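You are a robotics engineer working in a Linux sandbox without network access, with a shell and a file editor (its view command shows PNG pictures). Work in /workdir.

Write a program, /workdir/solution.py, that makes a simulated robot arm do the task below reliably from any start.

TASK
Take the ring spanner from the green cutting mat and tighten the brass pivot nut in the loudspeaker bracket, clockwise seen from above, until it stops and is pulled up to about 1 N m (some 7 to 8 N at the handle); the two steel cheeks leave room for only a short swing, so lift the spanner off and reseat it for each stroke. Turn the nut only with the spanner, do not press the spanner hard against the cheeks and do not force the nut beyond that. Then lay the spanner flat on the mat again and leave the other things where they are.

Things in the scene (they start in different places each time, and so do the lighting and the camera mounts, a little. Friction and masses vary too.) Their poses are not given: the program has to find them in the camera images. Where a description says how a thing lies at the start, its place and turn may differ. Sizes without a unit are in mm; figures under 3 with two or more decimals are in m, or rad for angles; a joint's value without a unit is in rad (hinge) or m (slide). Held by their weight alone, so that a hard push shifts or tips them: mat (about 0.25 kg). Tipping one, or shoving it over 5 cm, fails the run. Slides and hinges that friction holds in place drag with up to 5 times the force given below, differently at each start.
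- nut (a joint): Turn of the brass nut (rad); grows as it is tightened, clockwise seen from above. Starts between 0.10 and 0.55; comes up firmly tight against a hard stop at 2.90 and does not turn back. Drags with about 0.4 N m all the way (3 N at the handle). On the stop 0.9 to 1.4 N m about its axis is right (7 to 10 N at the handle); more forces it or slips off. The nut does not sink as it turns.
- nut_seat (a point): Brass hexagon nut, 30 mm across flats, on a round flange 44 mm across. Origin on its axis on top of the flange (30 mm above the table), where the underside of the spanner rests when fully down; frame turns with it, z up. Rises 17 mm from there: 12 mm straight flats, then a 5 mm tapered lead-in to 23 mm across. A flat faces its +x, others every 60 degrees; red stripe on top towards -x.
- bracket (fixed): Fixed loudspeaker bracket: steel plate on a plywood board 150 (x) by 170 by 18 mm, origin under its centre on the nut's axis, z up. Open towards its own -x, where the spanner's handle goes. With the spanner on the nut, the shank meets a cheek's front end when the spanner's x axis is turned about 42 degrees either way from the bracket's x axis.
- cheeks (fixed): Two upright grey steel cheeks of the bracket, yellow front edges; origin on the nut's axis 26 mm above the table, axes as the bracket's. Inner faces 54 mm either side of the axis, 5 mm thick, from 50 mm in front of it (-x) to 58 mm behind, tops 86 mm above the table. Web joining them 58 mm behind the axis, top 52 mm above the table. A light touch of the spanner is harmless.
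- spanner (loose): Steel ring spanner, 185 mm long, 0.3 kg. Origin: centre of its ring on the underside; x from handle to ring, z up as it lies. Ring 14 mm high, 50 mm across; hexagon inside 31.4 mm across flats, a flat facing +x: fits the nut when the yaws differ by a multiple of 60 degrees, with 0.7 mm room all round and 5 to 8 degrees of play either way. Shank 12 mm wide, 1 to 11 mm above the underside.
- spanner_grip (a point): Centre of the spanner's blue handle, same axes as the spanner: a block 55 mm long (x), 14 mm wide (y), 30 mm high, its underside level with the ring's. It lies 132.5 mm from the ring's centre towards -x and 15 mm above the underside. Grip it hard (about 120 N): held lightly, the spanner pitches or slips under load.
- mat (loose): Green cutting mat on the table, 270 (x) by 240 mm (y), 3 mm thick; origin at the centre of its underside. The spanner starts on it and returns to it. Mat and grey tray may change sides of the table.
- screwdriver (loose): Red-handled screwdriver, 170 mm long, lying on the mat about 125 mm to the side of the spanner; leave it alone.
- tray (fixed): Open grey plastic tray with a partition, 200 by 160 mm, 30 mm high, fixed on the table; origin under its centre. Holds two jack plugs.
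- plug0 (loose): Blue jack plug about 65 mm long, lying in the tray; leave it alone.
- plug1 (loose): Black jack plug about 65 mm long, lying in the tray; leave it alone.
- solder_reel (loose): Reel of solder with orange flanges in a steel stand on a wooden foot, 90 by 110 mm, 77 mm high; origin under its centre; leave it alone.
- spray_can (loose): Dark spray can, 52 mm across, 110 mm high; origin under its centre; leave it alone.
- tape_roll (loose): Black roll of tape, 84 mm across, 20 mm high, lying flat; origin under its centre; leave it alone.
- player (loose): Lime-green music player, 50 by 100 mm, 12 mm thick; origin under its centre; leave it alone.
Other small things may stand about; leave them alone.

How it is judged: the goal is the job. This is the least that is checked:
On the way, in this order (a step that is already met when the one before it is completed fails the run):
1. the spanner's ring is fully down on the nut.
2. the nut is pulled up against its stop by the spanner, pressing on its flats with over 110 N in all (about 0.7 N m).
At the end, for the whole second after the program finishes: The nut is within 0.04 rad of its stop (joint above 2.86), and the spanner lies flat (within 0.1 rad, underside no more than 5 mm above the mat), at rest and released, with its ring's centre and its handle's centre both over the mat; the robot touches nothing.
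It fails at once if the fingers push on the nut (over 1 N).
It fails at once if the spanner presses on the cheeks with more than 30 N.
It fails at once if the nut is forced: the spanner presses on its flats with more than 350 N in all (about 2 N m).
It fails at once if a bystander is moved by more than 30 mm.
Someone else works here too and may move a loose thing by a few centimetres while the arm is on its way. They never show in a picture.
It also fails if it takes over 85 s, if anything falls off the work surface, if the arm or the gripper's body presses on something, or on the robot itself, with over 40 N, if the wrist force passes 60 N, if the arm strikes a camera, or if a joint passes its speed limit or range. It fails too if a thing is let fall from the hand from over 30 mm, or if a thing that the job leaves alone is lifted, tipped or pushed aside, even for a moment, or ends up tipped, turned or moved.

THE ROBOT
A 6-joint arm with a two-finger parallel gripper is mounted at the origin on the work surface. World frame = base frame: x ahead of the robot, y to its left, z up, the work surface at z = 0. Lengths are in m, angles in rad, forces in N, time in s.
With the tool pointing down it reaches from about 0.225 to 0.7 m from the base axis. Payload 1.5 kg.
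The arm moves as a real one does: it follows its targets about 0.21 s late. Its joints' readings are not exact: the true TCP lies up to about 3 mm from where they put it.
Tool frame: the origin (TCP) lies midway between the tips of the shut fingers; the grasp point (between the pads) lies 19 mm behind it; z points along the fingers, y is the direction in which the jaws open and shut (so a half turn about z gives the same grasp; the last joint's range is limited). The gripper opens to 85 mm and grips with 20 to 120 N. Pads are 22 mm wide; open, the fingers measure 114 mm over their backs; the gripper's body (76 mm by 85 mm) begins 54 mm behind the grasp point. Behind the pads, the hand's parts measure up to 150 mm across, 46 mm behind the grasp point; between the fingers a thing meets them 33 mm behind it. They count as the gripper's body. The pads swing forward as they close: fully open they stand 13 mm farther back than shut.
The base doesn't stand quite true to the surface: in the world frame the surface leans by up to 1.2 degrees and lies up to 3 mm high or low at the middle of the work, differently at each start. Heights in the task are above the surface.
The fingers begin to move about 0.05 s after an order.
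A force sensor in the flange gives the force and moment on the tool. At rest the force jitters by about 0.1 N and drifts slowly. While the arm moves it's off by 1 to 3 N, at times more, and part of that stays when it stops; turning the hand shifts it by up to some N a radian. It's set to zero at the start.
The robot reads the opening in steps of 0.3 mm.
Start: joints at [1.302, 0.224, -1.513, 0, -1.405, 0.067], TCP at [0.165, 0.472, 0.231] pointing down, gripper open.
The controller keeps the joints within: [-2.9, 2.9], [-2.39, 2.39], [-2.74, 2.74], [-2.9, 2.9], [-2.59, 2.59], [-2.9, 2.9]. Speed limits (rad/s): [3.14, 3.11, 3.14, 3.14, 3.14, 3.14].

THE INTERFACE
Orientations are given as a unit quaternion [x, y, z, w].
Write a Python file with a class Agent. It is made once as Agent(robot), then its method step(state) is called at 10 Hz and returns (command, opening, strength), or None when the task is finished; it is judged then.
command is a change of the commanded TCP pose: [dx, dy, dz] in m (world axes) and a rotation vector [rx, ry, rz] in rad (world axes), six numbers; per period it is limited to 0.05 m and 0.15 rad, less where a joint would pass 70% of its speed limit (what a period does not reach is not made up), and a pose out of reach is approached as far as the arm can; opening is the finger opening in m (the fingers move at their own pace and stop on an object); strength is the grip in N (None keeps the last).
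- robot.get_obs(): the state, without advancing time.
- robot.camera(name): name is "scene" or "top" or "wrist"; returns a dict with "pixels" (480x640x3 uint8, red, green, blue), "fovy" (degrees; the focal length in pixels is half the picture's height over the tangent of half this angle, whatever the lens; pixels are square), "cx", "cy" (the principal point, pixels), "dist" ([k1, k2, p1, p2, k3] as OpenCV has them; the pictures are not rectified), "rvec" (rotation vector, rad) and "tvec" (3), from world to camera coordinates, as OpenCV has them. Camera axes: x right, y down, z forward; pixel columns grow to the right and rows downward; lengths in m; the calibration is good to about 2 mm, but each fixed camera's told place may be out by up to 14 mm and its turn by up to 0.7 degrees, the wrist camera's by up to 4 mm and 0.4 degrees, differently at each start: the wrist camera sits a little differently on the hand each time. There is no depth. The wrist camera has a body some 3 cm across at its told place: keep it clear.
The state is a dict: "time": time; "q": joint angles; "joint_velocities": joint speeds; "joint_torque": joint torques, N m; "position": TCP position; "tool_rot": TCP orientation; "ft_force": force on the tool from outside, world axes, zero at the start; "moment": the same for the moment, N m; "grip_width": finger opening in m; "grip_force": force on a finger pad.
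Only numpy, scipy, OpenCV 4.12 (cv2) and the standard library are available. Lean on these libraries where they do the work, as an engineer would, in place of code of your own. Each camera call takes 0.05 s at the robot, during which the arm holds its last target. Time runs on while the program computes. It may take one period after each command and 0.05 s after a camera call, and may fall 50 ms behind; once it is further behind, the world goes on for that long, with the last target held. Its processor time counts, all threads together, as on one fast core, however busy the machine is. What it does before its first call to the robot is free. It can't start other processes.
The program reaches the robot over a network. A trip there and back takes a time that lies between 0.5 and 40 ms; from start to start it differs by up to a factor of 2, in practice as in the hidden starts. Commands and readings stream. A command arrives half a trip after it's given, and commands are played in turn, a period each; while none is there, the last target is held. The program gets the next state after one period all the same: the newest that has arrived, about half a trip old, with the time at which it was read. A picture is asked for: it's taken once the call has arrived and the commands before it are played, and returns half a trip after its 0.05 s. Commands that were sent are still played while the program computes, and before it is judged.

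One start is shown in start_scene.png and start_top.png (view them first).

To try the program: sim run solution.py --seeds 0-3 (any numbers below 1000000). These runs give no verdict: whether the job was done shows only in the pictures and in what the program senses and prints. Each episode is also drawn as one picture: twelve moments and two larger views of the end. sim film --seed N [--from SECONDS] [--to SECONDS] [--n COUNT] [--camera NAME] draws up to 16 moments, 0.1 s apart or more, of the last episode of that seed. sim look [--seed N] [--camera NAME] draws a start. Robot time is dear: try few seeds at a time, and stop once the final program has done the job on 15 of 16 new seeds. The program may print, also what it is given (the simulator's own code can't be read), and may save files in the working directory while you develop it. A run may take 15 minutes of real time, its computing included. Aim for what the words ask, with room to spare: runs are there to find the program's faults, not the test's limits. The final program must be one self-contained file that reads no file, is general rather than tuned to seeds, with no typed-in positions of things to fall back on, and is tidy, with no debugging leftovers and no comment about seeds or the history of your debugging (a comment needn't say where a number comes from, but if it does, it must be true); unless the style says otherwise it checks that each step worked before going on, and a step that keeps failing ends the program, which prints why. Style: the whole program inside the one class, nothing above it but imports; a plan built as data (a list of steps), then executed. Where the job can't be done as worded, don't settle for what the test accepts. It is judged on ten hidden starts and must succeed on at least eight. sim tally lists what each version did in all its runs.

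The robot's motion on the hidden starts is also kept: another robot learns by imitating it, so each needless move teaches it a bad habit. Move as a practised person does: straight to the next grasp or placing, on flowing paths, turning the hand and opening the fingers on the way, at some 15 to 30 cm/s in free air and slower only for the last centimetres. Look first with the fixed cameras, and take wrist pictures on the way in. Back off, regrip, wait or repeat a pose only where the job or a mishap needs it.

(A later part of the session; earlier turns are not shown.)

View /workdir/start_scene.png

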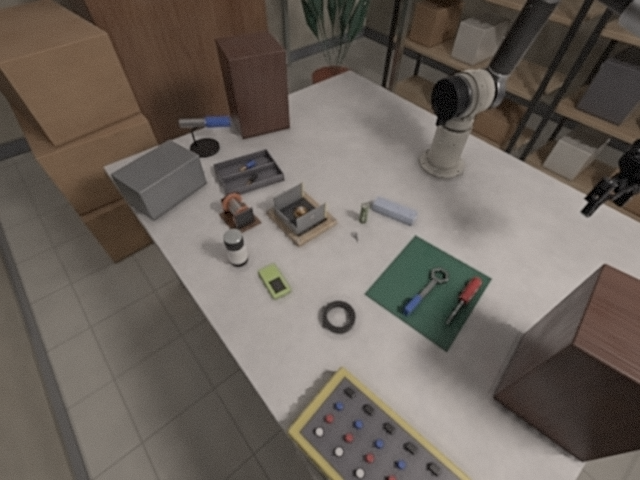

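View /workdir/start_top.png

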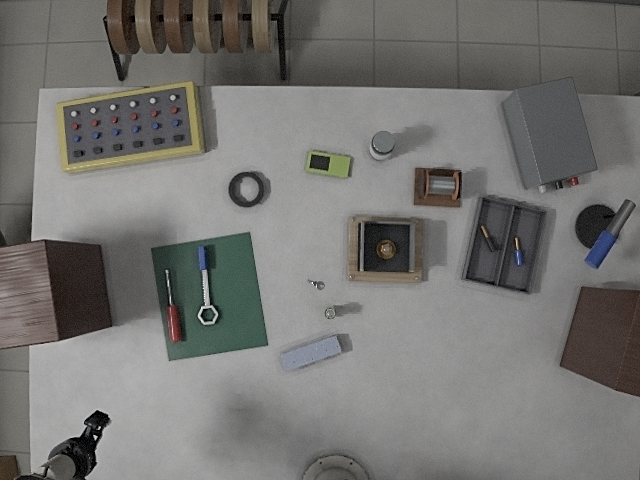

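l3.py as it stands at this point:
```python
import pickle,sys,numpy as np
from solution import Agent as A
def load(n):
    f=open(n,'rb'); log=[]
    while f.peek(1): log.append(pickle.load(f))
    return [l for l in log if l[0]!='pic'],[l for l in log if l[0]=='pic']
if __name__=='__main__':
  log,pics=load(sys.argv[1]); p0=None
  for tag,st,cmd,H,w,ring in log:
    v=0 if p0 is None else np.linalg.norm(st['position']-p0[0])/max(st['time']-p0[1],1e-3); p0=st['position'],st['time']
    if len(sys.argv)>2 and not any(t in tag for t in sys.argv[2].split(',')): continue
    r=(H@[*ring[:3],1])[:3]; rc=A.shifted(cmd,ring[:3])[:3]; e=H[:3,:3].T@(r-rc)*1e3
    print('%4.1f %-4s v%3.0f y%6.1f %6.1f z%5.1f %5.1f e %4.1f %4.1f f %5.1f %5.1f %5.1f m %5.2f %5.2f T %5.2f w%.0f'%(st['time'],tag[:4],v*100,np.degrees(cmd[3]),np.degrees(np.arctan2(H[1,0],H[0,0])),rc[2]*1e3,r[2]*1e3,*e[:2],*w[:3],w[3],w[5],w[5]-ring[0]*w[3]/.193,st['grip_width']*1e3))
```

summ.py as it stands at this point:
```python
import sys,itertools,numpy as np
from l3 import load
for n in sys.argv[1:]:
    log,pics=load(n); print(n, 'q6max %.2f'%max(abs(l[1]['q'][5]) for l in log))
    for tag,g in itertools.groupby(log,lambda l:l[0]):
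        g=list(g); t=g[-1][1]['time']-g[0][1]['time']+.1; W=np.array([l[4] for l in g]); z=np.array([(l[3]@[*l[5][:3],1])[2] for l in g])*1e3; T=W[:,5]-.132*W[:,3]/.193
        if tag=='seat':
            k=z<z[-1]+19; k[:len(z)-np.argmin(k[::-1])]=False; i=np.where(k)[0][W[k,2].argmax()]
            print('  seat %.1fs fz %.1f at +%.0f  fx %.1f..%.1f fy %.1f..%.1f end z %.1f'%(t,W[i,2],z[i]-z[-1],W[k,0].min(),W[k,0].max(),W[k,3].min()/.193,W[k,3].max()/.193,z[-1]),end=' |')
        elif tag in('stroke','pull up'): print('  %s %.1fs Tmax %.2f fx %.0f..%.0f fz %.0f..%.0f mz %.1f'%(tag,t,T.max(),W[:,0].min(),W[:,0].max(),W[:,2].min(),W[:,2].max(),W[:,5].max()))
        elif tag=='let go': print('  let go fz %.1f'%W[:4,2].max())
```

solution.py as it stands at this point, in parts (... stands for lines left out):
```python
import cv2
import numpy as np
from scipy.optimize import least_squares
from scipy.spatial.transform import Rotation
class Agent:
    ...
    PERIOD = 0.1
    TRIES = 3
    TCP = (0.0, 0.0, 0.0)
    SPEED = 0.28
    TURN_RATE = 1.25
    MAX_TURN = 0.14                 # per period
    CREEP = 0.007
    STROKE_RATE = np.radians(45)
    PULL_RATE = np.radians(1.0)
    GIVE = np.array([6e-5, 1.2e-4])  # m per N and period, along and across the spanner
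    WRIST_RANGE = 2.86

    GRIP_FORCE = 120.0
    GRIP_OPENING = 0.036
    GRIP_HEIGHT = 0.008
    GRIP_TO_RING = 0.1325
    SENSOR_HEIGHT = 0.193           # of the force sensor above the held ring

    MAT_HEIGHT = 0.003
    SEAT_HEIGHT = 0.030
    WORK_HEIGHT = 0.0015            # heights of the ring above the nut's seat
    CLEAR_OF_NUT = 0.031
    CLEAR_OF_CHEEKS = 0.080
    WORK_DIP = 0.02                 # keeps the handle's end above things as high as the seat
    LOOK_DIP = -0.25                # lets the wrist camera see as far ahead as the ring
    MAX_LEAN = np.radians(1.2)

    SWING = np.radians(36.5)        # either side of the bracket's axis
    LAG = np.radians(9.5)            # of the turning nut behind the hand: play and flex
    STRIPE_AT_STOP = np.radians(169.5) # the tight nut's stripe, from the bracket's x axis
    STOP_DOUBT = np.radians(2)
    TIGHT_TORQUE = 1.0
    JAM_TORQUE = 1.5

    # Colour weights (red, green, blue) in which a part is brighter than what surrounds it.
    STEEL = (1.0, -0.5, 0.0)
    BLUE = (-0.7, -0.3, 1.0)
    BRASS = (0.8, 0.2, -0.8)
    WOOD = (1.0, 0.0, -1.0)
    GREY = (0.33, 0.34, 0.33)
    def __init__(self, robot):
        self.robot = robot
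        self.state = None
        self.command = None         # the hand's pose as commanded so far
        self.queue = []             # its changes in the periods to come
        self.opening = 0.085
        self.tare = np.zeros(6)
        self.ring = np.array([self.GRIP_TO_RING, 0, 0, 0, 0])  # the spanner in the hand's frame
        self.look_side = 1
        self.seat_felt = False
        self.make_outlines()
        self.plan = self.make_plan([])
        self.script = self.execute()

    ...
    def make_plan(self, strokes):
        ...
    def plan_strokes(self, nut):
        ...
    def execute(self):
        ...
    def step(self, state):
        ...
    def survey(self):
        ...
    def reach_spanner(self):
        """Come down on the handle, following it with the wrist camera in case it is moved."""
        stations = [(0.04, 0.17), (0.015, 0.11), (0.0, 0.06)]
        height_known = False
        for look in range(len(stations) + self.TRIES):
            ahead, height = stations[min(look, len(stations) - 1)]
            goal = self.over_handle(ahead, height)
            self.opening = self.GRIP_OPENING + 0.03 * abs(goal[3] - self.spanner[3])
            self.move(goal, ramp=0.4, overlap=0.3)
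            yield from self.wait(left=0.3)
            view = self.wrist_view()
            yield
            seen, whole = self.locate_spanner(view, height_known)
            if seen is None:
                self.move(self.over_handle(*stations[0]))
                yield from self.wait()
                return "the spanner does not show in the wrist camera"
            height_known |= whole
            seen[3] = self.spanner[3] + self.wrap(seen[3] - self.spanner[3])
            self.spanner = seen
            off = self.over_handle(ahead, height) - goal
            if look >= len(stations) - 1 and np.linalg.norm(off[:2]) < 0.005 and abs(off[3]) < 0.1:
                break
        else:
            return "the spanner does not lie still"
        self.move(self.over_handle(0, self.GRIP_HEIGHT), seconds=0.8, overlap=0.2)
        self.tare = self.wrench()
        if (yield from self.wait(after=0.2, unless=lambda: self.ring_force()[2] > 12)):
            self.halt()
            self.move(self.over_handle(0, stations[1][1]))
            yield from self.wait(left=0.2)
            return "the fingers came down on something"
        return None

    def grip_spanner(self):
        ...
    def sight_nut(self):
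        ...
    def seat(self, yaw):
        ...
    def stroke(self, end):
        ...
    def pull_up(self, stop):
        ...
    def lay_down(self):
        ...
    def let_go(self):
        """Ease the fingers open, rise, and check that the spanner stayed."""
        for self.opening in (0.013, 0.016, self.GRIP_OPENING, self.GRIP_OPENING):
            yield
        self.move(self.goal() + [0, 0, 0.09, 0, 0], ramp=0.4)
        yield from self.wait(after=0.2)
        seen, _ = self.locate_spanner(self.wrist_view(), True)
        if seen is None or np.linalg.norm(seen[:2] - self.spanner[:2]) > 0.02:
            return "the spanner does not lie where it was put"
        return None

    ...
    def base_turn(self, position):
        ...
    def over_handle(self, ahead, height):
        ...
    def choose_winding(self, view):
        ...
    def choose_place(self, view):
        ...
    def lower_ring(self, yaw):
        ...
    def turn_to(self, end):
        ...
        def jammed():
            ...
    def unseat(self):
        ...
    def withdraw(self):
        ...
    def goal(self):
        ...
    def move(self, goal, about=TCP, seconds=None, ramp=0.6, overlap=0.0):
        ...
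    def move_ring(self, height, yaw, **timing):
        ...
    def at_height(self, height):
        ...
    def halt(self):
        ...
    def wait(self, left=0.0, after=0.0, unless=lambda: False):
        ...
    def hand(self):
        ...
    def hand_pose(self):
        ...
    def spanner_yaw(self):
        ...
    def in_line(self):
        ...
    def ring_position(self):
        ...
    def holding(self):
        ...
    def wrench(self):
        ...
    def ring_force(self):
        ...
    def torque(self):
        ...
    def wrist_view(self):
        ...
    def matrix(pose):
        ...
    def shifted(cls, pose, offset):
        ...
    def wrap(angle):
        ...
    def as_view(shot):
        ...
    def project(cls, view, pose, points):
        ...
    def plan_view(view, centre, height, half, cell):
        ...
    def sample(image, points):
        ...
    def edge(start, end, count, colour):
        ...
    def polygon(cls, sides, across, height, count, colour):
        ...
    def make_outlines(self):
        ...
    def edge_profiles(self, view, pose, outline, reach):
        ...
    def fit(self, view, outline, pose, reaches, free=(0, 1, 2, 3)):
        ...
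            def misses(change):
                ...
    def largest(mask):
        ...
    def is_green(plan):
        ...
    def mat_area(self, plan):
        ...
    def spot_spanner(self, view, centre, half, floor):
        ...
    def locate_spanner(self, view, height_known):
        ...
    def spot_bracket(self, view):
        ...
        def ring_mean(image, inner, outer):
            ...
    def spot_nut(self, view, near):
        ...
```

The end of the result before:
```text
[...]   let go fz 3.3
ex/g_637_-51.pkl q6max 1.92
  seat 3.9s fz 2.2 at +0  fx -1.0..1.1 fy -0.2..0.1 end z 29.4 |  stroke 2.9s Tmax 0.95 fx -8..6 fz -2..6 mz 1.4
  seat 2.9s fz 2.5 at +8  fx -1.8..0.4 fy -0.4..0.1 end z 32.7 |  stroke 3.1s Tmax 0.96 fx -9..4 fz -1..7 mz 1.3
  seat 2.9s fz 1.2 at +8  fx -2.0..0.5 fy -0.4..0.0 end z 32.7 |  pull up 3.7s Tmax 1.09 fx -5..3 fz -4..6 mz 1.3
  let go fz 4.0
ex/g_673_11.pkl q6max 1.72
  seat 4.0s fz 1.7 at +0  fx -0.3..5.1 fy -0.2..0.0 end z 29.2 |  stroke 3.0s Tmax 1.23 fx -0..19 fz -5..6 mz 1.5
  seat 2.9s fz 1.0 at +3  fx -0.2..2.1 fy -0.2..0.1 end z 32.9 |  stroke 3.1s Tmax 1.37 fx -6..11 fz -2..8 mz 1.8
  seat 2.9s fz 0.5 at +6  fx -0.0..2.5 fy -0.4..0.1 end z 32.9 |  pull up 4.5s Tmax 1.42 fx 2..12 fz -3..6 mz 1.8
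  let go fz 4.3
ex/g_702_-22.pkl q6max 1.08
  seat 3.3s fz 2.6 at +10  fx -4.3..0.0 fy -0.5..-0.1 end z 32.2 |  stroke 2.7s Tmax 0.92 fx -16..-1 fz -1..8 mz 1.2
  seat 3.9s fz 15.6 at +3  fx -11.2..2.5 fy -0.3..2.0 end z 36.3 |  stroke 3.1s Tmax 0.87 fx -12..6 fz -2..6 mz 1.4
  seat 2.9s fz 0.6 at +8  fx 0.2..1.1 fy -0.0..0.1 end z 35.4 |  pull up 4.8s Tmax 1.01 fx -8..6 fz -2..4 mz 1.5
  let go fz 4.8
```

```bash
cd /workdir; python3 l3.py ex/g_702_-22.pkl | awk '($1>8 && $1<10.2)||($1>14 && $1<16.4)'; echo;  python3 l3.py ex/g_673_11.pkl pull | tail -32;  python3 l3.py ex/g_537_61.pkl grip; python3 - <<'E'
from l3 import *
import cv2
ims=[]
for n in ('637_-51','537_61'):
    log,pics=load('ex/g_%s.pkl'%n); w=[p for p in pics if p[2]=='wrist']; ims+=[w[i][3]['pixels'][:,:,::-1] for i in ((1,5,6) if n[0]=='6' else (3,4,5))]
cv2.imwrite('pics/a.png',np.vstack([np.hstack(ims[:3]),np.hstack(ims[3:])]))
E
```

View /workdir/pics/a.png

```text
 8.1 seat v  2 y -10.0  -10.0 z 50.4  61.9 e  0.3  0.5 f  -0.5  -0.5   0.3 m  0.00 -0.00 T -0.00 w11
 8.2 seat v  3 y -10.0  -10.0 z 48.1  58.8 e  0.2  0.4 f   0.1   0.0   0.3 m  0.00 -0.01 T -0.01 w11
 8.3 seat v  4 y -10.0  -10.0 z 45.9  55.0 e -0.0  0.3 f  -0.5   0.2   0.8 m -0.01 -0.01 T -0.00 w11
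 8.4 seat v  3 y -10.0  -10.0 z 43.7  51.8 e -0.1  0.3 f  -0.5  -0.1   0.0 m  0.00  0.01 T  0.01 w11
 8.5 seat v  3 y -10.0  -10.0 z 41.5  49.3 e -0.1  0.3 f  -0.9  -0.4   0.0 m -0.01 -0.02 T -0.01 w11
 8.6 seat v  2 y -10.0  -10.0 z 39.3  47.0 e -0.0  0.3 f  -0.3  -1.0  -0.2 m -0.02  0.00 T  0.02 w11
 8.7 seat v  2 y -10.0  -10.0 z 37.1  44.8 e -0.0  0.3 f   0.0  -0.8   0.2 m -0.03  0.00 T  0.02 w11
 8.8 seat v  2 y -10.0  -10.0 z 35.2  42.6 e -0.1  0.3 f  -1.5  -0.7   2.6 m -0.02 -0.00 T  0.01 w11
 8.9 seat v  2 y -10.0  -10.0 z 33.9  40.2 e -0.3  0.2 f  -1.0  -0.4   1.2 m -0.03 -0.01 T  0.01 w11
 9.0 seat v  2 y -10.0  -10.0 z 33.0  38.0 e -0.3  0.2 f  -1.3  -0.7   0.2 m -0.02 -0.01 T  0.00 w11
 9.1 seat v  2 y -10.0  -10.0 z 32.3  36.1 e -0.3  0.2 f  -1.7  -0.7   1.2 m -0.03 -0.00 T  0.02 w11
 9.2 seat v  1 y -10.0  -10.0 z 31.6  34.7 e -0.4  0.2 f  -2.9  -0.2   1.4 m -0.01 -0.01 T -0.00 w11
 9.3 seat v  1 y -10.0  -10.0 z 30.9  33.7 e -0.4  0.2 f  -3.2  -0.7   1.0 m -0.02 -0.02 T -0.01 w11
 9.4 seat v  1 y -10.0  -10.0 z 30.2  32.9 e -0.4  0.2 f  -4.0  -0.5   1.2 m -0.02 -0.02 T -0.01 w11
 9.5 seat v  1 y -10.0  -10.0 z 29.5  32.2 e -0.4  0.2 f  -4.3  -1.2   1.7 m -0.10 -0.06 T  0.01 w11
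 9.6 stro v  1 y -10.0  -10.0 z 31.3  31.5 e -0.4  0.3 f  -5.9  -1.0   3.2 m -0.06 -0.04 T  0.01 w11
 9.7 stro v  1 y -10.2  -10.0 z 33.0  31.0 e -0.4  0.3 f  -6.7  -0.7   4.5 m -0.03 -0.02 T  0.00 w11
 9.8 stro v  0 y -11.2  -10.0 z 33.0  30.9 e -0.4  0.3 f  -6.8  -0.8   4.4 m -0.03 -0.01 T  0.01 w11
 9.9 stro v  0 y -13.1  -10.0 z 33.0  30.9 e -0.4  0.3 f  -6.8  -1.0   4.2 m -0.04 -0.03 T  0.00 w11
10.0 stro v  0 y -15.9  -10.4 z 33.0  30.9 e -0.4 -0.3 f  -5.5   0.6   3.8 m  0.32  0.23 T  0.02 w11
10.1 stro v  1 y -19.4  -11.5 z 33.0  30.9 e -0.5 -1.8 f  -2.2   5.0   2.9 m  0.99  0.74 T  0.06 w11
14.1 seat v  3 y  16.7   16.6 z 48.5  59.8 e -0.4  0.6 f   0.1  -0.2   0.3 m  0.00  0.01 T  0.01 w11
14.2 seat v  3 y  16.7   16.7 z 46.3  57.2 e  1.1  0.0 f  -0.3  -0.4   0.1 m  0.01  0.00 T -0.00 w11
14.3 seat v  3 y  16.7   16.7 z 44.1  55.1 e  2.3 -0.4 f  -0.3  -0.0  -0.3 m  0.00 -0.00 T -0.00 w11
14.4 seat v  3 y  16.7   16.7 z 41.9  51.9 e  1.9 -0.4 f   0.2  -0.4  -0.1 m  0.00  0.00 T -0.00 w11
14.5 seat v  3 y  16.7   16.7 z 39.7  48.5 e  0.9 -0.1 f  -0.2  -0.1   0.7 m  0.01 -0.00 T -0.01 w11
14.6 seat v  3 y  16.7   16.7 z 37.5  45.7 e  0.6  0.1 f  -0.2  -0.8   0.5 m -0.02  0.01 T  0.02 w11
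14.7 seat v  2 y  16.7   16.7 z 35.6  43.3 e  0.3  0.1 f  -2.5  -0.0   2.3 m  0.00 -0.00 T -0.00 w11
14.8 seat v  2 y  16.7   16.7 z 35.9  41.3 e  0.1 -0.0 f  -5.9   0.1   7.9 m  0.19  0.12 T -0.01 w11
14.9 seat v  1 y  16.7   16.7 z 37.3  39.8 e  0.4 -0.1 f  -9.5   1.3  12.5 m  0.30  0.17 T -0.03 w11
15.0 seat v  1 y  16.7   16.7 z 39.2  39.1 e  0.9 -0.3 f -11.2   1.3  15.1 m  0.38  0.23 T -0.03 w11
15.1 seat v  0 y  16.7   16.7 z 41.4  38.9 e  1.4 -0.3 f -10.4   1.2  15.6 m  0.39  0.25 T -0.01 w11
15.2 seat v  1 y  16.7   16.7 z 42.1  37.9 e  1.1 -0.1 f   0.1  -0.2  -0.5 m  0.07  0.03 T -0.02 w11
15.3 seat v  1 y  16.7   16.7 z 41.3  37.4 e  0.7  0.0 f   0.3  -0.3  -0.4 m -0.02 -0.01 T  0.00 w11
15.4 seat v  0 y  16.7   16.7 z 39.1  37.6 e  0.6 -0.0 f  -0.3  -0.8  -0.6 m -0.01  0.01 T  0.02 w11
15.5 seat v  2 y  16.7   16.7 z 36.9  39.4 e  1.0 -0.2 f   0.2  -0.4  -0.5 m -0.02 -0.00 T  0.01 w11
15.6 seat v  1 y  16.7   16.7 z 35.2  40.3 e  0.8 -0.1 f   0.1  -0.3   0.2 m -0.01 -0.04 T -0.03 w11
15.7 seat v  1 y  16.7   16.7 z 34.0  39.4 e -0.0  0.2 f   1.4  -0.6  -0.3 m -0.06 -0.04 T -0.00 w11
15.8 seat v  0 y  16.7   16.7 z 33.1  39.3 e -0.1  0.2 f   2.5  -0.2   0.4 m -0.01 -0.00 T  0.00 w11
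15.9 seat v  1 y  16.7   16.7 z 33.0  38.8 e -0.0  0.2 f   0.8  -0.6   0.4 m -0.00 -0.01 T -0.00 w11
16.0 seat v  1 y  16.7   16.7 z 33.0  38.1 e  0.1  0.2 f  -0.2  -0.4  -0.2 m  0.01  0.00 T  0.00 w11
16.1 seat v  2 y  16.7   16.7 z 33.0  36.3 e  0.0  0.2 f  -0.3  -0.5  -0.2 m  0.01  0.03 T  0.03 w11
16.2 stro v  1 y  16.5   16.7 z 33.0  34.9 e  0.0  0.2 f  -0.8   0.1  -0.4 m  0.01 -0.00 T -0.01 w11
16.3 stro v  1 y  15.4   16.7 z 33.0  34.3 e  0.1  0.2 f  -1.0  -0.5  -0.5 m -0.01 -0.01 T -0.01 w11

25.9 pull v 10 y -19.5   -6.7 z 30.1  28.5 e  1.0 -3.6 f  10.7   3.9   2.7 m  1.01  1.77 T  1.08 w11
26.0 pull v 10 y -21.5  -10.9 z 30.1  29.5 e  1.2 -3.4 f   3.9   2.8   1.9 m  0.81  1.74 T  1.18 w11
26.1 pull v  9 y -22.6  -14.7 z 30.1  29.2 e  1.1 -3.2 f   2.1   3.5   2.9 m  0.83  1.74 T  1.17 w11
26.2 pull v  7 y -22.8  -17.8 z 30.1  29.1 e  1.1 -3.1 f   1.8   2.5   2.8 m  0.78  1.74 T  1.21 w11
26.3 pull v  5 y -22.8  -20.0 z 30.1  29.1 e  1.0 -2.9 f   2.0   2.4   3.6 m  0.74  1.74 T  1.23 w11
26.4 pull v  3 y -22.8  -21.4 z 30.1  29.2 e  1.0 -2.9 f   3.1   2.7   1.8 m  0.71  1.72 T  1.23 w11
26.5 pull v  2 y -22.8  -22.2 z 30.1  29.7 e  1.0 -2.4 f   4.5   1.7  -0.2 m  0.53  1.55 T  1.19 w11
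26.6 pull v  1 y -22.9  -22.6 z 30.1  30.1 e  1.0 -1.9 f   6.2   0.3  -1.1 m  0.34  1.43 T  1.20 w11
26.7 pull v  1 y -23.0  -22.7 z 30.1  30.4 e  1.1 -1.6 f   7.6   0.0  -2.5 m  0.19  1.31 T  1.18 w11
26.8 pull v  0 y -23.1  -22.8 z 30.1  30.4 e  1.0 -1.5 f   8.1  -0.1  -2.1 m  0.19  1.30 T  1.18 w11
26.9 pull v  0 y -23.2  -22.9 z 30.1  30.4 e  1.0 -1.5 f   7.4  -0.1  -2.0 m  0.18  1.30 T  1.18 w11
27.0 pull v  0 y -23.3  -22.9 z 30.1  30.4 e  1.0 -1.5 f   7.4  -0.2  -1.8 m  0.16  1.30 T  1.19 w11
27.1 pull v  0 y -23.4  -23.0 z 30.1  30.5 e  1.0 -1.4 f   8.0  -0.7  -2.3 m  0.14  1.30 T  1.21 w11
27.2 pull v  0 y -23.5  -23.1 z 30.1  30.5 e  1.0 -1.4 f   8.3  -0.8  -2.6 m  0.14  1.30 T  1.21 w11
27.3 pull v  0 y -23.6  -23.2 z 30.1  30.5 e  1.0 -1.4 f   8.2  -0.6  -2.0 m  0.15  1.29 T  1.19 w11
27.4 pull v  0 y -23.7  -23.3 z 30.1  30.5 e  1.0 -1.4 f   8.2  -0.6  -1.9 m  0.14  1.30 T  1.20 w11
27.5 pull v  0 y -23.8  -23.4 z 30.1  30.5 e  1.0 -1.4 f   8.2  -0.5  -2.1 m  0.15  1.30 T  1.20 w11
27.6 pull v  0 y -23.9  -23.5 z 30.1  30.5 e  1.0 -1.4 f   8.0  -0.3  -2.0 m  0.16  1.31 T  1.20 w11
27.7 pull v  0 y -24.0  -23.6 z 30.1  30.5 e  1.0 -1.4 f   8.5  -0.3  -2.0 m  0.18  1.31 T  1.19 w11
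27.8 pull v  0 y -24.1  -23.7 z 30.1  30.5 e  1.0 -1.4 f   8.0  -0.4  -2.5 m  0.18  1.30 T  1.18 w11
27.9 pull v  0 y -24.2  -23.8 z 30.1  30.5 e  1.0 -1.4 f   7.5  -0.4  -2.6 m  0.20  1.29 T  1.16 w11
28.0 pull v  0 y -24.3  -23.9 z 30.1  30.5 e  1.0 -1.4 f   7.9  -1.0  -2.3 m  0.12  1.28 T  1.20 w11
28.1 pull v  0 y -24.4  -24.1 z 30.1  30.4 e  1.0 -1.4 f   7.8  -0.8  -2.1 m  0.11  1.28 T  1.20 w11
28.2 pull v  0 y -24.5  -24.2 z 30.1  30.4 e  1.0 -1.3 f   7.6  -1.1  -1.8 m  0.07  1.28 T  1.23 w11
28.3 pull v  0 y -24.6  -24.3 z 30.1  30.4 e  1.0 -1.3 f   7.5  -0.5  -2.1 m  0.10  1.26 T  1.19 w11
28.4 pull v  0 y -24.7  -24.3 z 30.1  30.5 e  1.0 -1.3 f   8.2  -0.1  -1.9 m  0.20  1.30 T  1.17 w11
28.5 pull v  0 y -24.8  -24.4 z 30.1  30.5 e  1.0 -1.4 f   8.1  -0.7  -2.0 m  0.10  1.36 T  1.29 w11
28.6 pull v  0 y -24.0  -24.5 z 30.1  30.5 e  1.0 -1.4 f   8.1  -1.0  -1.8 m  0.05  1.39 T  1.36 w11
28.7 pull v  0 y -21.1  -24.6 z 30.1  30.5 e  1.0 -1.5 f   8.3  -1.6  -2.3 m -0.01  1.42 T  1.42 w11
28.8 pull v  0 y -18.2  -24.6 z 30.9  30.4 e  1.0 -1.4 f   8.5  -2.0  -2.2 m -0.08  1.33 T  1.38 w11
28.9 pull v  0 y -17.4  -23.5 z 34.6  30.4 e  1.1  0.9 f   6.0  -4.6  -1.7 m -0.62  0.44 T  0.87 w11
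29.0 pull v  4 y -17.4  -21.4 z 41.0  29.2 e  1.1  2.0 f   8.4  -2.5  -0.3 m -0.40 -0.02 T  0.26 w11
 6.3 grip v  2 y-199.0  160.9 z  1.8   4.0 e  0.1  0.5 f   0.8   0.0   0.0 m -0.01 -0.01 T  0.00 w40
 6.4 grip v  1 y-199.0  160.9 z  1.8   3.3 e -0.0  0.4 f   0.7  -0.4   0.4 m -0.03 -0.01 T  0.01 w38
 6.5 grip v  1 y-199.0  161.0 z  1.8   3.0 e -0.2 -0.1 f   0.2  -0.6   0.4 m -0.04  0.00 T  0.03 w35
 6.6 grip v  0 y-199.0  161.0 z  1.8   2.8 e -0.2 -0.3 f   0.3  -0.1   0.1 m -0.03 -0.01 T  0.01 w32
 6.7 grip v  0 y-199.0  161.0 z  1.8   2.8 e -0.1 -0.1 f  -0.0   0.4   0.5 m -0.01  0.01 T  0.02 w29
 6.8 grip v  0 y-199.0  161.0 z  1.8   2.7 e -0.1 -0.1 f  -0.1   0.1   0.7 m  0.00  0.01 T  0.01 w26
 6.9 grip v  0 y-199.0  161.0 z  1.8   2.6 e -0.0 -0.1 f  -0.1   0.1   0.3 m -0.01 -0.01 T -0.00 w23
 7.0 grip v  0 y-199.0  161.0 z  1.8   2.6 e -0.0 -0.1 f  -0.1   0.1   0.4 m -0.01  0.00 T  0.01 w20
 7.1 grip v  0 y-199.0  161.0 z  1.8   2.6 e -0.0 -0.2 f   0.3   0.4   1.5 m -0.11 -0.07 T  0.00 w17
 7.2 grip v  0 y-199.0  161.0 z  1.8   2.7 e -0.1 -0.3 f   0.4  -0.1   3.0 m -0.16 -0.13 T -0.03 w14
 7.3 grip v  0 y-199.0  161.0 z  4.2   2.8 e -0.1 -0.0 f   2.6  -0.4  11.3 m -0.32 -0.03 T  0.18 w12
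 7.4 grip v  0 y-199.0  161.0 z 15.6   2.9 e -0.2 -0.0 f   3.8  -0.3  14.8 m -0.33 -0.05 T  0.18 w11
 7.5 grip v  0 y-199.0  161.0 z 36.4   2.9 e -0.2 -0.1 f   3.6  -0.4  14.5 m -0.35 -0.04 T  0.20 w11
 7.6 grip v  0 y-199.0  161.0 z 63.1   3.1 e -0.0 -0.2 f  -0.1   1.3  -1.7 m -0.01 -0.03 T -0.02 w11
```

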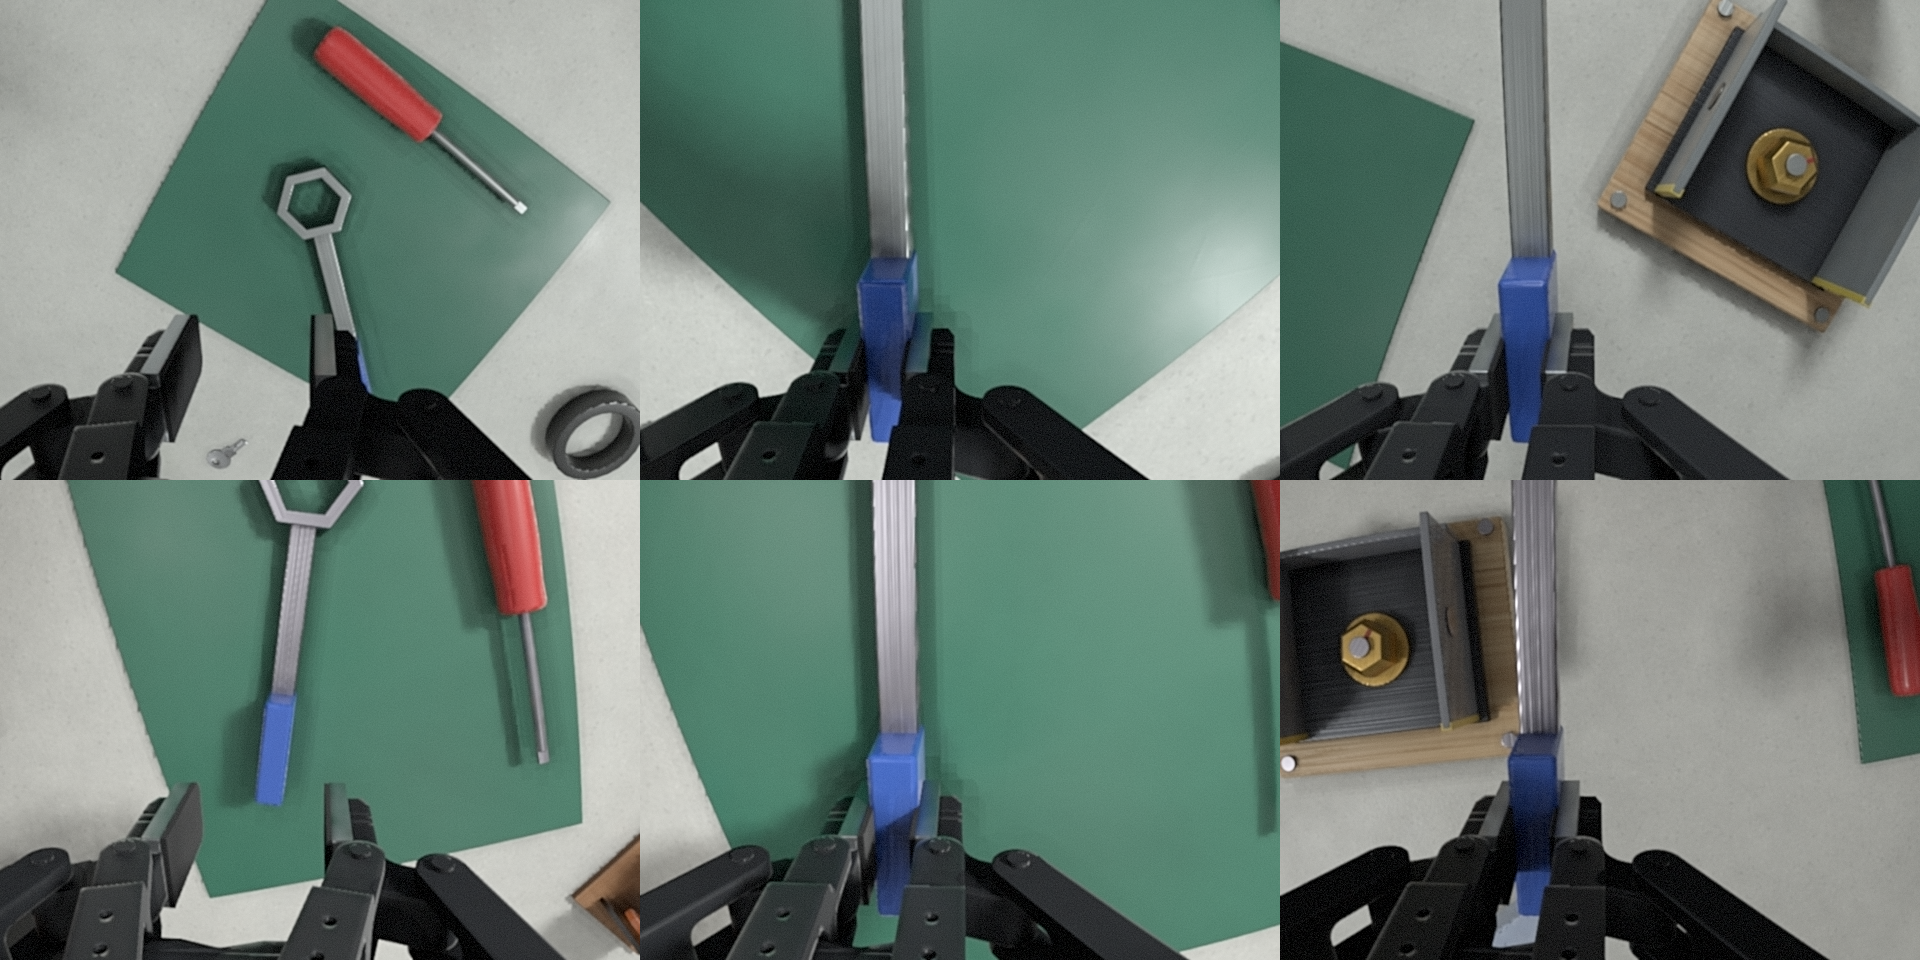

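```bash
cd /workdir; python3 - <<'E'
s=open('solution.py').read()
def rep(a,b,n=1):
    global s
    assert s.count(a)==n,(a,s.count(a))
    s=s.replace(a,b)
rep("""            self.opening = self.GRIP_OPENING + 0.03 * abs(goal[3] - self.spanner[3])
""","""            # Half-closed fingers could hide a handle that is not yet centred.
            askew = abs(goal[3] - self.spanner[3])
            self.opening = self.WIDE_OPENING if look == 0 else self.GRIP_OPENING + 0.03 * askew
""")
rep("""            if seen is None:
                self.move(self.over_handle(*stations[0]))
""","""            if seen is None:
                self.move(self.over_handle(0, stations[0][1]))
""")
rep("self.opening = 0.085","self.opening = self.WIDE_OPENING")
rep("    GRIP_OPENING = 0.036\n","    WIDE_OPENING = 0.085\n    GRIP_OPENING = 0.036\n")
rep("JAM_TORQUE = 1.5","JAM_TORQUE = 1.7")
rep("""        for self.opening in (0.013, 0.016, self.GRIP_OPENING, self.GRIP_OPENING):
""","""        for opening in (0.013, 0.016, self.GRIP_OPENING, self.GRIP_OPENING):
            self.opening = opening
""")
open('solution.py','w').write(s)
E
cat solution.py dev_tail.py > dev.py; rm ex/g_*; sim run dev.py --seeds 8-15; python3 summ.py ex/g_*
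```

```text
seed 8: ran (38.98 s)
  peaks (forces smoothed over 0.04 s; joint_speed as a share of its limit): {'wrist_N': 22.14, 'joint_speed': 0.45}
  printed:
    ex/g_544_13.pkl
    4.2 spanner [ 298.4 -303.6    3.  -192.     0. ] -> [ 298.4 -297.4    4.4  167.1    0. ] True z 0.178
    4.6 spanner [ 298.4 -297.4    4.4 -192.9    0. ] -> [ 298.  -297.2    4.4  167.2    0. ] True z 0.155
    5.1 spanner [ 298.  -297.2    4.4 -192.8    0. ] -> [ 298.2 -297.3    4.4  167.2    0. ] True z 0.099
    10.3 strokes [ 22.  -36.5  33.  -36.5  33.  -20. ] bracket yaw 12.0 top 11.2 seat [539.1  18.   29.6] ring [132.8  -0.4  -9.3  -0.4   0. ]
    Nut dragged with 0.99 N m and was pulled up to 1.14 N m, +0.7 degrees from where its stop was expected.
    37.6 spanner [ 446.2 -299.     4.4   -1.1    0. ] -> [ 441.5 -299.3    4.4   -1.4    0. ] False z 0.101
    Done: the nut is tight and the spanner is back on the mat.
seed 9: ran (37.97 s)
  peaks (forces smoothed over 0.04 s; joint_speed as a share of its limit): {'wrist_N': 16.49, 'joint_speed': 0.42}
  printed:
    ex/g_720_11.pkl
    3.9 spanner [ 476.2 -303.8    3.  -175.     0. ] -> [ 461.8 -309.9    6.5 -176.1    0. ] True z 0.178
    4.3 spanner [ 461.8 -309.9    6.5 -176.1    0. ] -> [ 461.4 -309.2    6.5 -176.5    0. ] True z 0.153
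    4.8 spanner [ 461.4 -309.2    6.5 -176.5    0. ] -> [ 461.7 -309.     6.5 -176.5    0. ] True z 0.100
    9.8 strokes [ 25.4 -36.5  33.  -36.5  33.  -20. ] bracket yaw 11.5 top 10.8 seat [706.3   3.2  27.7] ring [132.7  -0.5  -9.4  -0.1   0. ]
    Nut dragged with 1.11 N m and was pulled up to 1.24 N m, +0.4 degrees from where its stop was expected.
    36.6 spanner [ 582.  -227.3    6.5   -1.6    0. ] -> [ 578.2 -227.6    6.5   -2.     0. ] False z 0.102
    Done: the nut is tight and the spanner is back on the mat.
seed 10: ran (36.68 s)
  peaks (forces smoothed over 0.04 s; joint_speed as a share of its limit): {'wrist_N': 20.28, 'joint_speed': 0.49}
  printed:
    ex/g_618_-10.pkl
    2.0 spanner [406.4 267.9   3.  163.    0. ] -> [407.6 255.3   5.4 164.7   0. ] True z 0.181
    2.5 spanner [407.6 255.3   5.4 164.7   0. ] -> [407.  256.    5.4 164.5   0. ] True z 0.154
    2.9 spanner [407.  256.    5.4 164.5   0. ] -> [406.8 256.5   5.4 164.4   0. ] True z 0.100
    7.5 strokes [ 21.3 -36.5  33.  -36.5  33.  -20. ] bracket yaw -13.9 top -14.4 seat [621.  -16.6  30. ] ring [132.4  -0.8  -9.3  -0.7   0. ]
    Nut dragged with 1.10 N m and was pulled up to 1.24 N m, +3.0 degrees from where its stop was expected.
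    35.3 spanner [549.9 280.6   5.4   1.    0. ] -> [546.2 280.8   5.4   0.1   0. ] False z 0.102
    Done: the nut is tight and the spanner is back on the mat.
seed 11: ran (33.83 s)
  peaks (forces smoothed over 0.04 s; joint_speed as a share of its limit): {'wrist_N': 21.57, 'joint_speed': 0.52}
  printed:
    ex/g_463_-114.pkl
    1.9 spanner [381.6 246.7   3.  161.    0. ] -> [404.  246.5  -1.6 160.8   0. ] True z 0.183
    2.5 spanner [404.  246.5  -1.6 160.8   0. ] -> [400.8 247.8  -1.6 160.1   0. ] True z 0.144
    2.9 spanner [400.8 247.8  -1.6 160.1   0. ] -> [400.1 247.8  -1.6 160.    0. ] True z 0.093
    7.9 strokes [ 30.2 -36.5  33.  -36.5  33.  -20. ] bracket yaw -18.7 top -18.8 seat [ 478.2 -116.3   30. ] ring [133.7  -0.6  -9.3  -0.5   0. ]
    Nut dragged with 0.95 N m and was pulled up to 1.15 N m, -0.9 degrees from where its stop was expected.
    32.5 spanner [517.  212.6  -1.6 -30.2   0. ] -> [513.4 215.3  -1.6 -30.    0. ] False z 0.099
    Done: the nut is tight and the spanner is back on the mat.
seed 12: ran (32.17 s)
  peaks (forces smoothed over 0.04 s; joint_speed as a share of its limit): {'wrist_N': 25.53, 'joint_speed': 0.43}
  printed:
    ex/g_679_-11.pkl
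    1.8 spanner [545.  318.6   3.   32.    0. ] -> [542.4 304.   -0.9  31.4   0. ] True z 0.184
    2.4 spanner [542.4 304.   -0.9  31.4   0. ] -> [541.7 304.1  -0.9  31.5   0. ] True z 0.141
    2.8 spanner [541.7 304.1  -0.9  31.5   0. ] -> [541.6 304.4  -0.9  31.5   0. ] True z 0.094
    5.8 strokes [ 12.9 -36.5  33.  -36.5  33.  -20. ] bracket yaw -12.7 top -13.4 seat [676.5 -22.7  34.4] ring [131.9  -0.7  -9.3  -0.3   0. ]
    Nut dragged with 0.95 N m and was pulled up to 1.10 N m, -0.9 degrees from where its stop was expected.
    30.8 spanner [583.9 254.5  -0.9 -24.4   0. ] -> [580.8 256.8  -0.9 -24.9   0. ] False z 0.096
    Done: the nut is tight and the spanner is back on the mat.
seed 13: ran (28.59 s)
  peaks (forces smoothed over 0.04 s; joint_speed as a share of its limit): {'wrist_N': 20.14, 'joint_speed': 0.53}
  printed:
    ex/g_639_26.pkl
    1.9 spanner [443.  375.2   3.  174.    0. ] -> [429.3 356.1   4.7 178.4   0. ] True z 0.182
    2.3 spanner [429.3 356.1   4.7 178.4   0. ] -> [428.4 355.8   4.7 178.2   0. ] True z 0.157
    2.8 spanner [428.4 355.8   4.7 178.2   0. ] -> [428.4 355.9   4.7 178.1   0. ] True z 0.099
    7.5 strokes [ 11.5 -36.5  33.  -36.5  33.  -20. ] bracket yaw -9.2 top -9.7 seat [625.6  14.8  31.2] ring [131.9  -0.1  -9.3  -0.2   0. ]
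    13.3 s: step 'stroke' failed: the ring turned without the nut
    14.5 strokes [ 11.5 -36.5  33.  -36.5  33.  -20. ] bracket yaw -9.2 top -9.7 seat [625.   14.8  31.8] ring [131.9  -0.1  -9.3  -0.2   0. ]
    20.3 s: step 'stroke' failed: the ring turned without the nut
    21.5 strokes [ 11.4 -36.5  33.  -36.5  33.  -20. ] bracket yaw -9.3 top -9.7 seat [625.   14.8  31.6] ring [131.9  -0.1  -9.3  -0.2   0. ]
    27.3 s: step 'stroke' failed: the ring turned without the nut
    Giving up.
seed 14: ran (33.3 s)
  peaks (forces smoothed over 0.04 s; joint_speed as a share of its limit): {'wrist_N': 20.57, 'joint_speed': 0.44}
  printed:
    ex/g_700_-71.pkl
    2.0 spanner [629.3 243.    3.  -19.    0. ] -> [634.9 229.3  -1.2 -19.8   0. ] False z 0.183
    2.5 spanner [634.9 229.3  -1.2 -19.8   0. ] -> [634.8 229.6  -0.1 -19.6   0. ] True z 0.155
    2.9 spanner [634.8 229.6  -0.1 -19.6   0. ] -> [634.6 229.9  -0.1 -19.5   0. ] True z 0.094
    7.1 s: step 'sight the nut' failed: the nut is not in plain sight
    8.1 strokes [ 12.9 -36.5  33.  -36.5  33.  -20. ] bracket yaw 14.6 top 14.6 seat [700.3 -85.8  30.8] ring [131.5  -0.7  -9.3  -0.5   0. ]
    Nut dragged with 0.78 N m and was pulled up to 1.09 N m, -1.4 degrees from where its stop was expected.
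    31.9 spanner [619.6 206.4  -0.1   3.6   0. ] -> [621.3 206.7  -0.1   3.1   0. ] False z 0.093
    Done: the nut is tight and the spanner is back on the mat.
seed 15: ran (33.66 s)
  peaks (forces smoothed over 0.04 s; joint_speed as a share of its limit): {'wrist_N': 16.69, 'joint_speed': 0.45}
  printed:
    ex/g_570_-69.pkl
    1.7 spanner [585.8 395.2   3.  -12.    0. ] -> [588.3 376.8  10.6 -15.9   0. ] False z 0.183
    2.1 spanner [588.3 376.8  10.6 -15.9   0. ] -> [587.8 381.4   4.3 -13.5   0. ] True z 0.158
    2.6 spanner [587.8 381.4   4.3 -13.5   0. ] -> [587.6 383.1   4.3 -13.    0. ] True z 0.102
    6.7 strokes [ 10.2 -36.5  33.  -36.5  33.  -20. ] bracket yaw -18.3 top -18.2 seat [568.3 -77.7  23.4] ring [132.5  -0.7  -9.3  -0.5   0. ]
    Nut dragged with 0.94 N m and was pulled up to 1.10 N m, -0.2 degrees from where its stop was expected.
    32.3 spanner [612.6 356.7   4.3 -20.4   0. ] -> [613.2 357.1   4.3 -20.9   0. ] False z 0.097
    Done: the nut is tight and the spanner is back on the mat.
seed 8 drawn, picture: /workdir/pics/film_41_8.png
seed 9 drawn, picture: /workdir/pics/film_41_9.png
seed 10 drawn, picture: /workdir/pics/film_41_10.png
seed 11 drawn, picture: /workdir/pics/film_41_11.png
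seed 12 drawn, picture: /workdir/pics/film_41_12.png
seed 13 drawn, picture: /workdir/pics/film_41_13.png
seed 14 drawn, picture: /workdir/pics/film_41_14.png
seed 15 drawn, picture: /workdir/pics/film_41_15.png
8 run
ex/g_463_-114.pkl q6max 2.37
  seat 3.8s fz 2.8 at +0  fx -0.3..1.5 fy -0.0..1.3 end z 28.0 |  stroke 3.2s Tmax 1.07 fx -11..5 fz -2..7 mz 1.6
  seat 2.9s fz 0.5 at +6  fx 0.0..2.1 fy 0.0..1.1 end z 31.2 |  stroke 3.1s Tmax 1.02 fx -14..7 fz -1..7 mz 1.6
  seat 2.9s fz 0.5 at +16  fx -0.8..0.5 fy -0.0..1.1 end z 31.2 |  pull up 3.8s Tmax 1.14 fx -7..7 fz -5..6 mz 1.5
  let go fz 3.7
ex/g_544_13.pkl q6max 2.78
  seat 3.8s fz 3.0 at +0  fx 0.2..5.7 fy -0.2..0.1 end z 27.9 |  stroke 3.0s Tmax 1.08 fx 0..11 fz -2..9 mz 1.2
  seat 3.1s fz 0.9 at +0  fx 0.4..4.3 fy -0.1..0.1 end z 31.7 |  stroke 3.1s Tmax 1.08 fx -4..17 fz -2..5 mz 1.7
  seat 2.9s fz 1.1 at +3  fx -0.4..2.8 fy -0.1..0.1 end z 31.7 |  pull up 5.9s Tmax 1.15 fx -3..17 fz -0..4 mz 1.7
  let go fz 3.4
ex/g_570_-69.pkl q6max 1.09
  seat 3.4s fz 3.2 at +11  fx -4.5..0.6 fy 0.0..1.4 end z 23.9 |  stroke 2.7s Tmax 1.05 fx -14..1 fz -2..9 mz 1.4
  seat 2.9s fz 3.0 at +8  fx -2.6..0.5 fy -0.0..1.0 end z 27.1 |  stroke 3.1s Tmax 1.02 fx -15..2 fz -2..8 mz 1.5
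  seat 2.9s fz 2.9 at +8  fx -1.9..-0.1 fy 0.0..1.0 end z 27.1 |  pull up 4.8s Tmax 1.10 fx -12..1 fz 0..7 mz 1.5
  let go fz 3.7
ex/g_618_-10.pkl q6max 2.42
  seat 2.9s fz 13.8 at +0  fx -10.5..-0.1 fy -0.2..0.0 end z 36.1 |  stroke 3.0s Tmax 1.14 fx -12..10 fz -7..16 mz 1.4
  seat 2.9s fz 1.4 at +0  fx -0.6..0.5 fy -0.2..0.1 end z 39.5 |  stroke 3.1s Tmax 1.18 fx -9..6 fz -3..3 mz 1.4
  seat 2.9s fz 1.4 at +0  fx -1.1..0.3 fy -0.2..0.1 end z 39.5 |  pull up 7.7s Tmax 1.24 fx -4..7 fz -8..3 mz 1.4
  let go fz 5.0
ex/g_639_26.pkl q6max 2.50
  seat 2.8s fz 9.6 at +0  fx -7.6..0.6 fy -0.0..0.5 end z 38.5 |  stroke 3.0s Tmax 0.07 fx -17..0 fz -1..16 mz 0.9
  seat 2.8s fz 6.2 at +0  fx -4.7..1.0 fy -0.0..0.7 end z 39.0 |  stroke 3.0s Tmax 0.05 fx -15..-1 fz -2..15 mz 0.9
  seat 2.8s fz 5.5 at +0  fx -5.9..0.1 fy -0.0..0.9 end z 38.9 |  stroke 3.1s Tmax 0.06 fx -15..0 fz -2..15 mz 0.9
ex/g_679_-11.pkl q6max 1.05
  seat 3.9s fz 2.3 at +0  fx -3.1..0.2 fy -1.7..-0.0 end z 31.5 |  stroke 2.8s Tmax 1.06 fx -7..13 fz -3..5 mz 0.8
  seat 3.4s fz 8.7 at +6  fx -7.2..0.1 fy -1.1..0.2 end z 34.5 |  stroke 3.1s Tmax 1.07 fx -4..14 fz -3..6 mz 0.9
  seat 3.2s fz 2.9 at +8  fx -2.3..0.3 fy -1.2..0.2 end z 34.7 |  pull up 3.8s Tmax 1.10 fx -4..5 fz -4..6 mz 1.1
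  let go fz 3.3
ex/g_700_-71.pkl q6max 1.06
  seat 3.7s fz 1.5 at +0  fx -0.5..1.0 fy -0.1..0.1 end z 29.6 |  stroke 2.8s Tmax 0.84 fx -2..10 fz -5..7 mz 0.8
  seat 2.9s fz 0.7 at +8  fx -0.3..0.7 fy -0.1..0.1 end z 33.1 |  stroke 3.1s Tmax 0.85 fx -5..9 fz -3..5 mz 1.3
  seat 2.9s fz 0.5 at +3  fx -0.0..0.8 fy -0.2..0.1 end z 33.1 |  pull up 3.3s Tmax 1.09 fx -0..10 fz -5..7 mz 1.2
  let go fz 4.3
ex/g_720_11.pkl q6max 2.66
  seat 3.6s fz 2.5 at +0  fx -0.4..2.5 fy -0.1..0.1 end z 27.1 |  stroke 3.1s Tmax 1.16 fx -1..14 fz -4..8 mz 1.1
  seat 3.1s fz 0.7 at +16  fx -0.4..1.3 fy -0.5..0.2 end z 30.6 |  stroke 3.1s Tmax 1.20 fx -2..13 fz -3..5 mz 1.6
  seat 3.0s fz 0.6 at +3  fx -0.6..0.8 fy -0.4..0.0 end z 30.6 |  pull up 5.5s Tmax 1.24 fx -4..12 fz 0..6 mz 1.6
  let go fz 3.6
```

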